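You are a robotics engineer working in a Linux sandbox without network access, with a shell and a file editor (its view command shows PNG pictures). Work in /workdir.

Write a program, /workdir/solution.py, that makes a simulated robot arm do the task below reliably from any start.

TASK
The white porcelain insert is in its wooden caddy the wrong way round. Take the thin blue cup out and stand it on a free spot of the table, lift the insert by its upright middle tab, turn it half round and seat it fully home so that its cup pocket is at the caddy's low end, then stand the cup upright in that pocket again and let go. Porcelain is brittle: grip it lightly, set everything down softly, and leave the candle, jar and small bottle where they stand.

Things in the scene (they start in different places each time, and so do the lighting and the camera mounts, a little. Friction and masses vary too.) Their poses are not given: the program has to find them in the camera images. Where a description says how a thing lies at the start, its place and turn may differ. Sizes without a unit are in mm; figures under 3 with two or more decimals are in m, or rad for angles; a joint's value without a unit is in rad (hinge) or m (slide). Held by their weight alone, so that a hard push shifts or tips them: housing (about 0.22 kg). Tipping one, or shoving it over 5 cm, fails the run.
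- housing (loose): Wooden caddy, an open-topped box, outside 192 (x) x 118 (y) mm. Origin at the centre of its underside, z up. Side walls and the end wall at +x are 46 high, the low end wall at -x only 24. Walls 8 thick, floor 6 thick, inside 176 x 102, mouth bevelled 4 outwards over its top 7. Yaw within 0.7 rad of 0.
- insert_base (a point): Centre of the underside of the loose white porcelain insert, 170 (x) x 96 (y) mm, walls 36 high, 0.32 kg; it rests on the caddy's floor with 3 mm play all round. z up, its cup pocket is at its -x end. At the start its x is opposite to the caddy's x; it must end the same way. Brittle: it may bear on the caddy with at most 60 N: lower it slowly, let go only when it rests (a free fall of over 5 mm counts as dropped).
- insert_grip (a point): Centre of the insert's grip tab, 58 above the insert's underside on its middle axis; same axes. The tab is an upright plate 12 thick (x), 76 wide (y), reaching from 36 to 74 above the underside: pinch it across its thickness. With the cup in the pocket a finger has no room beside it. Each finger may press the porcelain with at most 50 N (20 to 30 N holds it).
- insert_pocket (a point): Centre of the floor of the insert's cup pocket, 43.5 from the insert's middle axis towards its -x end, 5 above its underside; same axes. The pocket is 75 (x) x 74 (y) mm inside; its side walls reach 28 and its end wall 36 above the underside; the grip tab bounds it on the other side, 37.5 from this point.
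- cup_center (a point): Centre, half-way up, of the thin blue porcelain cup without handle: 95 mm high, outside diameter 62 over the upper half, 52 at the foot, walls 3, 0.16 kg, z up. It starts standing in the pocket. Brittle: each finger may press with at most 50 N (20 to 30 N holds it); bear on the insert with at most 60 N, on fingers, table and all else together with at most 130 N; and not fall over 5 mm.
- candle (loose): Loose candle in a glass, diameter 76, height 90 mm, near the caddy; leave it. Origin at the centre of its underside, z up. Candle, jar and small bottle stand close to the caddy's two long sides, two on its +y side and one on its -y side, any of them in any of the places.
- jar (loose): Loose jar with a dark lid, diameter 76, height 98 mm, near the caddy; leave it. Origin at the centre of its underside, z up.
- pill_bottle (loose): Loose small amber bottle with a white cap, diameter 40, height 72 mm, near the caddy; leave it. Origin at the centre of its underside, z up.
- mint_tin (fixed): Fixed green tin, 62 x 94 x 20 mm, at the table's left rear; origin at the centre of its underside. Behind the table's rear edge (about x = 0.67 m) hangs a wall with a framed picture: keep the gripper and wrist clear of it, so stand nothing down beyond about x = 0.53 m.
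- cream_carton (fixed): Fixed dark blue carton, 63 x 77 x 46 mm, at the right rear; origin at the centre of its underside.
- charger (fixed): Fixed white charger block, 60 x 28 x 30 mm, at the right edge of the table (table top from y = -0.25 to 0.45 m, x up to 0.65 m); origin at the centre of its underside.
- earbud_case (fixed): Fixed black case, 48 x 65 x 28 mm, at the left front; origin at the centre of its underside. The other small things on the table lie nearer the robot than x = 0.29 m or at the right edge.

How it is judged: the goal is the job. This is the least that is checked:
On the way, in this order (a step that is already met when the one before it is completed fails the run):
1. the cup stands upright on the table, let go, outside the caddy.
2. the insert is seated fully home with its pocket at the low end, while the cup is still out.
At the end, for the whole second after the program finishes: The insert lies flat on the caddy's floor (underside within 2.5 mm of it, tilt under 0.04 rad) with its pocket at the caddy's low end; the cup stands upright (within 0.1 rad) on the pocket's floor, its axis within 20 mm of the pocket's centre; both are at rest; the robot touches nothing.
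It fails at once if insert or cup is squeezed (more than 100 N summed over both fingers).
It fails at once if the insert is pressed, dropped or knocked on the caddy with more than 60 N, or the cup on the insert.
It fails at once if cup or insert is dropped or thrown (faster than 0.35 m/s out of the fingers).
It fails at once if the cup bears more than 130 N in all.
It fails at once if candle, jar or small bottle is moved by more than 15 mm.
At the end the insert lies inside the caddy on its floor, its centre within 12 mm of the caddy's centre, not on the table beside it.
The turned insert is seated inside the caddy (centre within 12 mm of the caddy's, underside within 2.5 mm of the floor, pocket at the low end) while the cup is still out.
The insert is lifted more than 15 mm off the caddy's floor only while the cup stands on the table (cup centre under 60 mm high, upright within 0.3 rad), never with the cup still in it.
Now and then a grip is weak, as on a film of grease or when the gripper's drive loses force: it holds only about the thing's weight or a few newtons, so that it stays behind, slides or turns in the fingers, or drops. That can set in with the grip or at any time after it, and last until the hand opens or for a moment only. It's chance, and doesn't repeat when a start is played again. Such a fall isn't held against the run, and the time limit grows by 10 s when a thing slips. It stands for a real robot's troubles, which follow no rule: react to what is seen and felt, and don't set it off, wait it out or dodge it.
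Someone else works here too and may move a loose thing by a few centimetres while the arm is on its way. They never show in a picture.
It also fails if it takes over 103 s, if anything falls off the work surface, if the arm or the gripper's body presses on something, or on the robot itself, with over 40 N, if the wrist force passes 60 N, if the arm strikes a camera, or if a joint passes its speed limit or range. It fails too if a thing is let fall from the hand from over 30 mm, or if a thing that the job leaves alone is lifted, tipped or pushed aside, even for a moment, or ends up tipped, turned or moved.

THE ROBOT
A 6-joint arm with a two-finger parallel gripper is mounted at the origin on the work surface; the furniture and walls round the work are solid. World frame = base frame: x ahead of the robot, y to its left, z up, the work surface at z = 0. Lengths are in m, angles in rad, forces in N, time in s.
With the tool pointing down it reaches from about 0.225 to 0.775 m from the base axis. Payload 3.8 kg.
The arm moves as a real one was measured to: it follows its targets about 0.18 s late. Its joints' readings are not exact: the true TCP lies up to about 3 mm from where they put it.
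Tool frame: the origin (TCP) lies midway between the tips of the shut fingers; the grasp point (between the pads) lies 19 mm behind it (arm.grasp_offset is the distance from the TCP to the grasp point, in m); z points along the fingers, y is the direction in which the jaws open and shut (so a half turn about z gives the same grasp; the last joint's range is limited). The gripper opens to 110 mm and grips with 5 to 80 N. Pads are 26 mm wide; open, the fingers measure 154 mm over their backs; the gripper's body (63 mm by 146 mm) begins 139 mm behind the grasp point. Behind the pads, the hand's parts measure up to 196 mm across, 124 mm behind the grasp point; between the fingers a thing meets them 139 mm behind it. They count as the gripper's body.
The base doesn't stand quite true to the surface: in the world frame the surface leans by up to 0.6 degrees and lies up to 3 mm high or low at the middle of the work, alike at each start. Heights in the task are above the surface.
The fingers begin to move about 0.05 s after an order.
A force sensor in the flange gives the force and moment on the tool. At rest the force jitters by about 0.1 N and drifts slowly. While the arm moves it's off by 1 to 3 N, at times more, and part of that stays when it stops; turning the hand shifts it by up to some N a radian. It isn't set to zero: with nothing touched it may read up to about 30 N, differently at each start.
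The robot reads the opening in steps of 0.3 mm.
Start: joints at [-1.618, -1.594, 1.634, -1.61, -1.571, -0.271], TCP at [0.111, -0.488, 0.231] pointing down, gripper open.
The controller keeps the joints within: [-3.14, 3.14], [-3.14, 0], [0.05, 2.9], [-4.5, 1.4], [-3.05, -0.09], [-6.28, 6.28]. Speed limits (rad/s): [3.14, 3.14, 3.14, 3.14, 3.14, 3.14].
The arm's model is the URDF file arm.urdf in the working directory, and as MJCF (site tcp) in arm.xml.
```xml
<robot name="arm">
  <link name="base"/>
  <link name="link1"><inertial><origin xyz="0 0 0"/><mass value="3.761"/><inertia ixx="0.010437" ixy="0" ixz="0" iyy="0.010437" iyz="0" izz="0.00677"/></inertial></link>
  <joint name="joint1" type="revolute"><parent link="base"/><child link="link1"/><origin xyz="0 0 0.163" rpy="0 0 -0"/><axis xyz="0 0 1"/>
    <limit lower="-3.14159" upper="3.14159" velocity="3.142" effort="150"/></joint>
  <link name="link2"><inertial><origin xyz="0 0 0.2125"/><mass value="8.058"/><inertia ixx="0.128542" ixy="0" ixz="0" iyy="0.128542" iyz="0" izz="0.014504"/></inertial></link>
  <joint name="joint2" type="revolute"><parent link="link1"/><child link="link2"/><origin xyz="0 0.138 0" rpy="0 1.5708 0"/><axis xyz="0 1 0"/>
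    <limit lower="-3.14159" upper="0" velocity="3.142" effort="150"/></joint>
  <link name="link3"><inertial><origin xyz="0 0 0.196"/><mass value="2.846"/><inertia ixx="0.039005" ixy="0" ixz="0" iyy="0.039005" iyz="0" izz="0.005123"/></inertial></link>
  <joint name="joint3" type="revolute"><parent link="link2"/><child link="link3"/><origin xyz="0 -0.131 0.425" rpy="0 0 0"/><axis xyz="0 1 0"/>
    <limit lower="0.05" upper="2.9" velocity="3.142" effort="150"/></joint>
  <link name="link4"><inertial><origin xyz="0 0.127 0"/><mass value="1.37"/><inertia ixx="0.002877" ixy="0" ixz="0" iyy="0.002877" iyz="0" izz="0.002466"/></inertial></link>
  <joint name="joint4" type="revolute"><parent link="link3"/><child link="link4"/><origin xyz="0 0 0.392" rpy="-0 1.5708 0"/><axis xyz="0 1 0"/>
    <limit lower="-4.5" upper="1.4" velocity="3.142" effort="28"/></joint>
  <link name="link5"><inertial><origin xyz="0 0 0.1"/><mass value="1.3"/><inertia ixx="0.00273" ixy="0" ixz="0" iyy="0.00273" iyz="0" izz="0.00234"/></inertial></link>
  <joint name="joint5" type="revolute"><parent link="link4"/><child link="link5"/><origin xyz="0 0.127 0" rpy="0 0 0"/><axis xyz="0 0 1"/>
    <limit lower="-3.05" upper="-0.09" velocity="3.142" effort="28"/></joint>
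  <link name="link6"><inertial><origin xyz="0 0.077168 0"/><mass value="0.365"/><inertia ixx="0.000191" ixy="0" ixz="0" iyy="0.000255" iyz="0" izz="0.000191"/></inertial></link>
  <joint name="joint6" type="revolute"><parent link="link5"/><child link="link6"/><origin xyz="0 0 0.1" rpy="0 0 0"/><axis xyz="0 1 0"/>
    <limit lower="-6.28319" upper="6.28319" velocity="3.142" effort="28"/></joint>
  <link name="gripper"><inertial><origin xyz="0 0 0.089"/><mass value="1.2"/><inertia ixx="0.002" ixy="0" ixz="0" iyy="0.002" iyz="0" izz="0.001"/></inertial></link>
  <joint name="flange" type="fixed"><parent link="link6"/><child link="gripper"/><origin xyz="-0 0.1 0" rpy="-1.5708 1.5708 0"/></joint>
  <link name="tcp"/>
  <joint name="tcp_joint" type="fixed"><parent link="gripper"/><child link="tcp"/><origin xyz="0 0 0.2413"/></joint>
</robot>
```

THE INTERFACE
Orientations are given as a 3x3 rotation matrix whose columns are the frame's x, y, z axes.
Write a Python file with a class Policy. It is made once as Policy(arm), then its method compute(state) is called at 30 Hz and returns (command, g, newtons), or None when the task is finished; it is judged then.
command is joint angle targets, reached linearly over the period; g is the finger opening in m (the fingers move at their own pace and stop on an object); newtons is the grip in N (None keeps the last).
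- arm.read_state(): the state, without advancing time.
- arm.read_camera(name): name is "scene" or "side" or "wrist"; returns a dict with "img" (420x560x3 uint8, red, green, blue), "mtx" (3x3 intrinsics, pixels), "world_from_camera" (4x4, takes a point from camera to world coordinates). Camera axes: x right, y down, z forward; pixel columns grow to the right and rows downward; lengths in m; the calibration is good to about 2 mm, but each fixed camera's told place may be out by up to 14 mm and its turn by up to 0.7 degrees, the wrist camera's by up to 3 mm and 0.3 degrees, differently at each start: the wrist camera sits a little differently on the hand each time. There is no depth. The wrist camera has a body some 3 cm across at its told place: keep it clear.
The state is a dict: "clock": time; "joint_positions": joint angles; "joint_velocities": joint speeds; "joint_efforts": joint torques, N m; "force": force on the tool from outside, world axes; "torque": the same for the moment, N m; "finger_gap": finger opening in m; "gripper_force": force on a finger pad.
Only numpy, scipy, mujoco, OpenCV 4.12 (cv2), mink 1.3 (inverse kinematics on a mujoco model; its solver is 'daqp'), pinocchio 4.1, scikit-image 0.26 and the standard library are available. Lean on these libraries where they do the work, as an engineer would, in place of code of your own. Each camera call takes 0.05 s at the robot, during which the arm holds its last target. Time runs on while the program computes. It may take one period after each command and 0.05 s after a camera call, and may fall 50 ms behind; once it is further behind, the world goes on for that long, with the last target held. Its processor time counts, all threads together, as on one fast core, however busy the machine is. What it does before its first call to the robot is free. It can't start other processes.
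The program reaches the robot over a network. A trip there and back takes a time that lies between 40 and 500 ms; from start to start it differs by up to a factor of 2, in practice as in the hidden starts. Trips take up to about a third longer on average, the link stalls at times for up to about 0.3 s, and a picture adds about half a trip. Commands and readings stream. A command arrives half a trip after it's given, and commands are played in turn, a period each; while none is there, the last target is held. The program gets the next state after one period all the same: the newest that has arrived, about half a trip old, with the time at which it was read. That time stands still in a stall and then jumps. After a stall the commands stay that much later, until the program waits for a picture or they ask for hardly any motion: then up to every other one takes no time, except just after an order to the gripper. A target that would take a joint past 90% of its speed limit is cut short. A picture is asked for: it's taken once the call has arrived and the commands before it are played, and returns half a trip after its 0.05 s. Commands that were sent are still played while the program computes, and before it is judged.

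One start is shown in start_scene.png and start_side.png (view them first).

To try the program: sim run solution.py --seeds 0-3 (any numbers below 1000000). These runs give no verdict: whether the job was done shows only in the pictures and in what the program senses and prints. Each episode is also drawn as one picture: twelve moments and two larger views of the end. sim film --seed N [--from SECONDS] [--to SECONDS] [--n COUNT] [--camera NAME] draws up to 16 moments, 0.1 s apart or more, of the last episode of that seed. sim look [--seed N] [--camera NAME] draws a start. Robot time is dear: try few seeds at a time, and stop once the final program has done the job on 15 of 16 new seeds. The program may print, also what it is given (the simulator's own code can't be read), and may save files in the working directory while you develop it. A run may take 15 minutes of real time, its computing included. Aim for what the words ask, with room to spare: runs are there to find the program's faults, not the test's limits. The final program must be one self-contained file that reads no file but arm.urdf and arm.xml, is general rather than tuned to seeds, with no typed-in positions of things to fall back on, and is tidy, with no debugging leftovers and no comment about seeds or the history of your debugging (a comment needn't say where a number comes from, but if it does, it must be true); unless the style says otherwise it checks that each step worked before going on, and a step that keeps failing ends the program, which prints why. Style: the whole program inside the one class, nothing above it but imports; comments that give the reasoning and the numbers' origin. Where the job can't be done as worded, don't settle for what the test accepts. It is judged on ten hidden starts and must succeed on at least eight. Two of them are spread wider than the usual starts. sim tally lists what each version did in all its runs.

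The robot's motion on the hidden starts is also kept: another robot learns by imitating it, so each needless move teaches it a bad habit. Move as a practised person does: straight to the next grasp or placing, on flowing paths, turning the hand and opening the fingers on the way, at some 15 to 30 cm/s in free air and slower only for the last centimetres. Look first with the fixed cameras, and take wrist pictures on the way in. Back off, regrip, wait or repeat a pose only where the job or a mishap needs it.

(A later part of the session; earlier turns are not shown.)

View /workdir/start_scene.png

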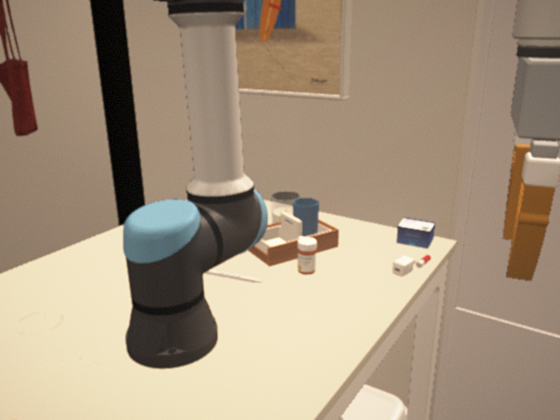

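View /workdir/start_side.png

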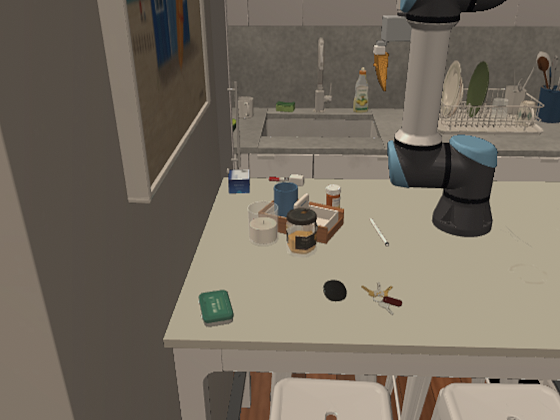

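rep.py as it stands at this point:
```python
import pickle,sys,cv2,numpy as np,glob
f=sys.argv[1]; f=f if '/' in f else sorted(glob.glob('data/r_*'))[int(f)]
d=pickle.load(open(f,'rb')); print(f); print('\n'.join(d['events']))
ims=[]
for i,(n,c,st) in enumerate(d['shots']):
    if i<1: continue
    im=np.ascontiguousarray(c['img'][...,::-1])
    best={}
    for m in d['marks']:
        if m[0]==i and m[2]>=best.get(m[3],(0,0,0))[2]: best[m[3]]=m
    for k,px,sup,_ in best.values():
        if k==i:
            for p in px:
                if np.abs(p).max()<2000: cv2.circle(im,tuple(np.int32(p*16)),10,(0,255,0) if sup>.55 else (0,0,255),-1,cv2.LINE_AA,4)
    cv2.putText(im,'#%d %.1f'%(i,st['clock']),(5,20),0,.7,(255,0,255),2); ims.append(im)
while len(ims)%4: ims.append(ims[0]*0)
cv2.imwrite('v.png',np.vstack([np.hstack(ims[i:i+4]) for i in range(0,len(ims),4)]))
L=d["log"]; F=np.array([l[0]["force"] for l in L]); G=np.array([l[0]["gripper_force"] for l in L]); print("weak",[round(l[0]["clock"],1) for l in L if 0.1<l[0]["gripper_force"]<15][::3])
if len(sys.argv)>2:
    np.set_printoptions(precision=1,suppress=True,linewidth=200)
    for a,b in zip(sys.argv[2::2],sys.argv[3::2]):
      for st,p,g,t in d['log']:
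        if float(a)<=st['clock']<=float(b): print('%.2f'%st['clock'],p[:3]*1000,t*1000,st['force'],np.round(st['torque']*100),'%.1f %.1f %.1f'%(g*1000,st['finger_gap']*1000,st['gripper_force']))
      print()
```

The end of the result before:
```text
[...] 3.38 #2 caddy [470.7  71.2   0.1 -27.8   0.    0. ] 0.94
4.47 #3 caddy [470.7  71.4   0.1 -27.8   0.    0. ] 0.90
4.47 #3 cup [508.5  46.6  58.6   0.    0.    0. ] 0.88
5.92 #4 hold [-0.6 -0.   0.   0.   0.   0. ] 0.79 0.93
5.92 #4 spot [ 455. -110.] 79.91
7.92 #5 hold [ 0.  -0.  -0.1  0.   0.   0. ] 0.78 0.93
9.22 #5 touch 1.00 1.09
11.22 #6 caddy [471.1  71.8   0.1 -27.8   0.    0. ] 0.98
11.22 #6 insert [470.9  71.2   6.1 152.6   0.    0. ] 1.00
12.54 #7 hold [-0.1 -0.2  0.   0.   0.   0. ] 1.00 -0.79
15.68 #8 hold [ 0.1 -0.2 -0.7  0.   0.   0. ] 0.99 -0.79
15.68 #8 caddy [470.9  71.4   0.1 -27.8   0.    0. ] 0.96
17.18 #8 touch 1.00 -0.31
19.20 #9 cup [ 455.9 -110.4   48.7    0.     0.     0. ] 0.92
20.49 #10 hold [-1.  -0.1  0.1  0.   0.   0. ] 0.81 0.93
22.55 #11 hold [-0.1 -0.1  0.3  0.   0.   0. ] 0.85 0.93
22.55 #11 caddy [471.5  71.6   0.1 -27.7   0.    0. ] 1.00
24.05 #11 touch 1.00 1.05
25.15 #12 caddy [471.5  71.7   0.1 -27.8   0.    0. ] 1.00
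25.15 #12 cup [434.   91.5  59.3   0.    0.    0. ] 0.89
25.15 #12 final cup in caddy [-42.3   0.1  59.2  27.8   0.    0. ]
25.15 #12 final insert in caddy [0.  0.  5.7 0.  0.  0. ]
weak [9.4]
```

```bash
cd /workdir; mv data/r_* old/; python mkdev.py injA.py "[(0,36,6)]"; python mkdev.py injB.py "[(1,48,6)]"; sim run injA.py --seeds 11;  sim run injB.py --seeds 12; python rep.py 1; cp v.png v2.png; python rep.py 0
```

View /workdir/v.png

View /workdir/v2.png

```text
seed 11: ran (25.92 s, 0.87 s of it while the program computed)
  peaks (forces smoothed over 0.04 s; joint_speed as a share of its limit): {'wrist_N': 15.99, 'joint_speed': 0.63}
  printed:
    7.5 s: the cup slipped out of the fingers
    data/r_1799215217889.pkl
seed 11 drawn, picture: /workdir/pics/film_17_11.png
1 run
seed 12: ran (32.21 s, 1.05 s of it while the program computed)
  peaks (forces smoothed over 0.04 s; joint_speed as a share of its limit): {'wrist_N': 15.89, 'joint_speed': 0.65}
  printed:
    14.8 s: the insert slipped out of the fingers
    data/r_1799215259316.pkl
seed 12 drawn, picture: /workdir/pics/film_18_12.png
1 run
data/r_1799215259316.pkl
0.00 #1 side [450.   50.    0.  -22.9   0.    0. ]
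3.34 #2 mount [ 0.2 -0.7  1.9  0.   0.  -0. ] 0.92
3.34 #2 caddy [441.7  52.4  -0.4 -25.4   0.    0. ] 0.98
4.48 #3 caddy [441.7  52.7  -0.4 -25.4   0.    0. ] 0.97
4.48 #3 cup [477.3  31.4  58.1   0.    0.    0. ] 0.84
5.82 #4 hold [-0.7 -0.   0.   0.   0.   0. ] 0.80 1.70
5.82 #4 spot [ 375. -160.] 81.95
8.02 #5 hold [-0.1 -0.1  0.   0.   0.   0. ] 0.75 1.70
9.22 #5 touch 1.00 1.60
11.38 #6 caddy [441.9  53.2  -0.4 -25.4   0.    0. ] 0.98
11.38 #6 insert [441.4  53.    5.6 154.1   0.    0. ] 1.00
12.73 #7 hold [-0.1 -0.   0.   0.   0.   0. ] 0.99 0.09
15.77 #8 caddy [442.5  53.5  -0.4 -25.7   0.    0. ] 0.78
15.77 #8 insert [438.2  25.5  45.7  59.7   0.4   0.2] 0.98
17.45 #9 caddy [442.9  54.3  -0.4 -25.    0.    0. ] 0.63
17.45 #9 insert [439.   25.5  45.1  59.8  -0.1  -0.5] 0.99
18.78 #10 hold [-0.3  0.2  0.4  0.   0.   0. ] 0.99 0.09
20.86 #11 hold [ 0.4  0.  -0.1  0.   0.   0. ] 1.00 0.09
20.86 #11 caddy [442.2  53.7  -0.4 -25.7   0.    0. ] 0.97
22.38 #11 touch 1.00 -0.35
24.52 #12 cup [ 376.  -163.5   48.7    0.     0.     0. ] 0.93
25.85 #13 hold [-1.1 -0.2  0.1 -0.   0.   0. ] 0.81 1.70
28.07 #14 hold [-0.2 -0.1  0.5 -0.   0.   0. ] 0.84 1.70
28.07 #14 caddy [443.2  53.8  -0.4 -25.6   0.    0. ] 1.00
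29.54 #14 touch 1.00 1.37
30.76 #15 caddy [443.1  54.   -0.4 -25.6   0.    0. ] 0.92
30.76 #15 cup [405.4  72.2  59.1   0.    0.    0. ] 0.86
30.76 #15 final cup in caddy [-41.9   0.1  59.5  25.6   0.    0. ]
30.76 #15 final insert in caddy [-0.   0.   5.7  0.   0.  -0. ]
weak [14.6]
data/r_1799215217889.pkl
0.00 #1 side [490.  100.    0.  -40.1   0.    0. ]
3.43 #2 mount [-0.3 -3.1 -1.7 -0.1 -0.2  0. ] 0.94
3.43 #2 caddy [471.1 117.   -0.8 -37.9   0.    0. ] 0.79
4.60 #3 caddy [469.5 116.   -0.8 -37.5   0.    0. ] 0.97
4.60 #3 cup [501.5  91.5  57.7   0.    0.    0. ] 0.87
5.95 #4 hold [-0.1  0.   0.   0.   0.   0. ] 0.79 1.48
5.95 #4 spot [ 435. -130.] 80.91
8.43 #5 cup [464.2 -54.6  46.7   0.    0.    0. ] 0.96
10.39 #6 caddy [469.9 117.2  -0.8 -36.8   0.    0. ] 0.98
10.39 #6 insert [470.4 118.5   5.2 142.4   0.    0. ] 1.00
11.75 #7 hold [-0.1  0.4  0.   0.   0.   0. ] 0.98 -0.19
14.84 #8 hold [ 0.4  0.6 -0.8  0.   0.   0. ] 1.00 -0.19
14.84 #8 caddy [469.7 115.3  -0.8 -37.5   0.    0. ] 0.96
16.38 #8 touch 1.00 -0.51
18.38 #9 cup [464.  -56.5  46.7   0.    0.    0. ] 0.89
19.72 #10 hold [-2.  -0.3  1.3  0.   0.   0. ] 0.85 1.48
21.82 #11 hold [-0.2  0.1  0.2  0.   0.   0. ] 0.84 1.48
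21.82 #11 caddy [470.3 115.9  -0.8 -37.4   0.    0. ] 1.00
23.32 #11 touch 1.00 1.27
24.50 #12 caddy [470.6 115.9  -0.8 -37.3   0.    0. ] 0.79
24.50 #12 cup [437.3 141.8  58.4   0.    0.    0. ] 0.88
24.50 #12 final cup in caddy [-42.1   0.4  59.3  37.3   0.    0. ]
24.50 #12 final insert in caddy [ 0.   0.   5.5 -0.   0.   0. ]
weak [7.3]
```

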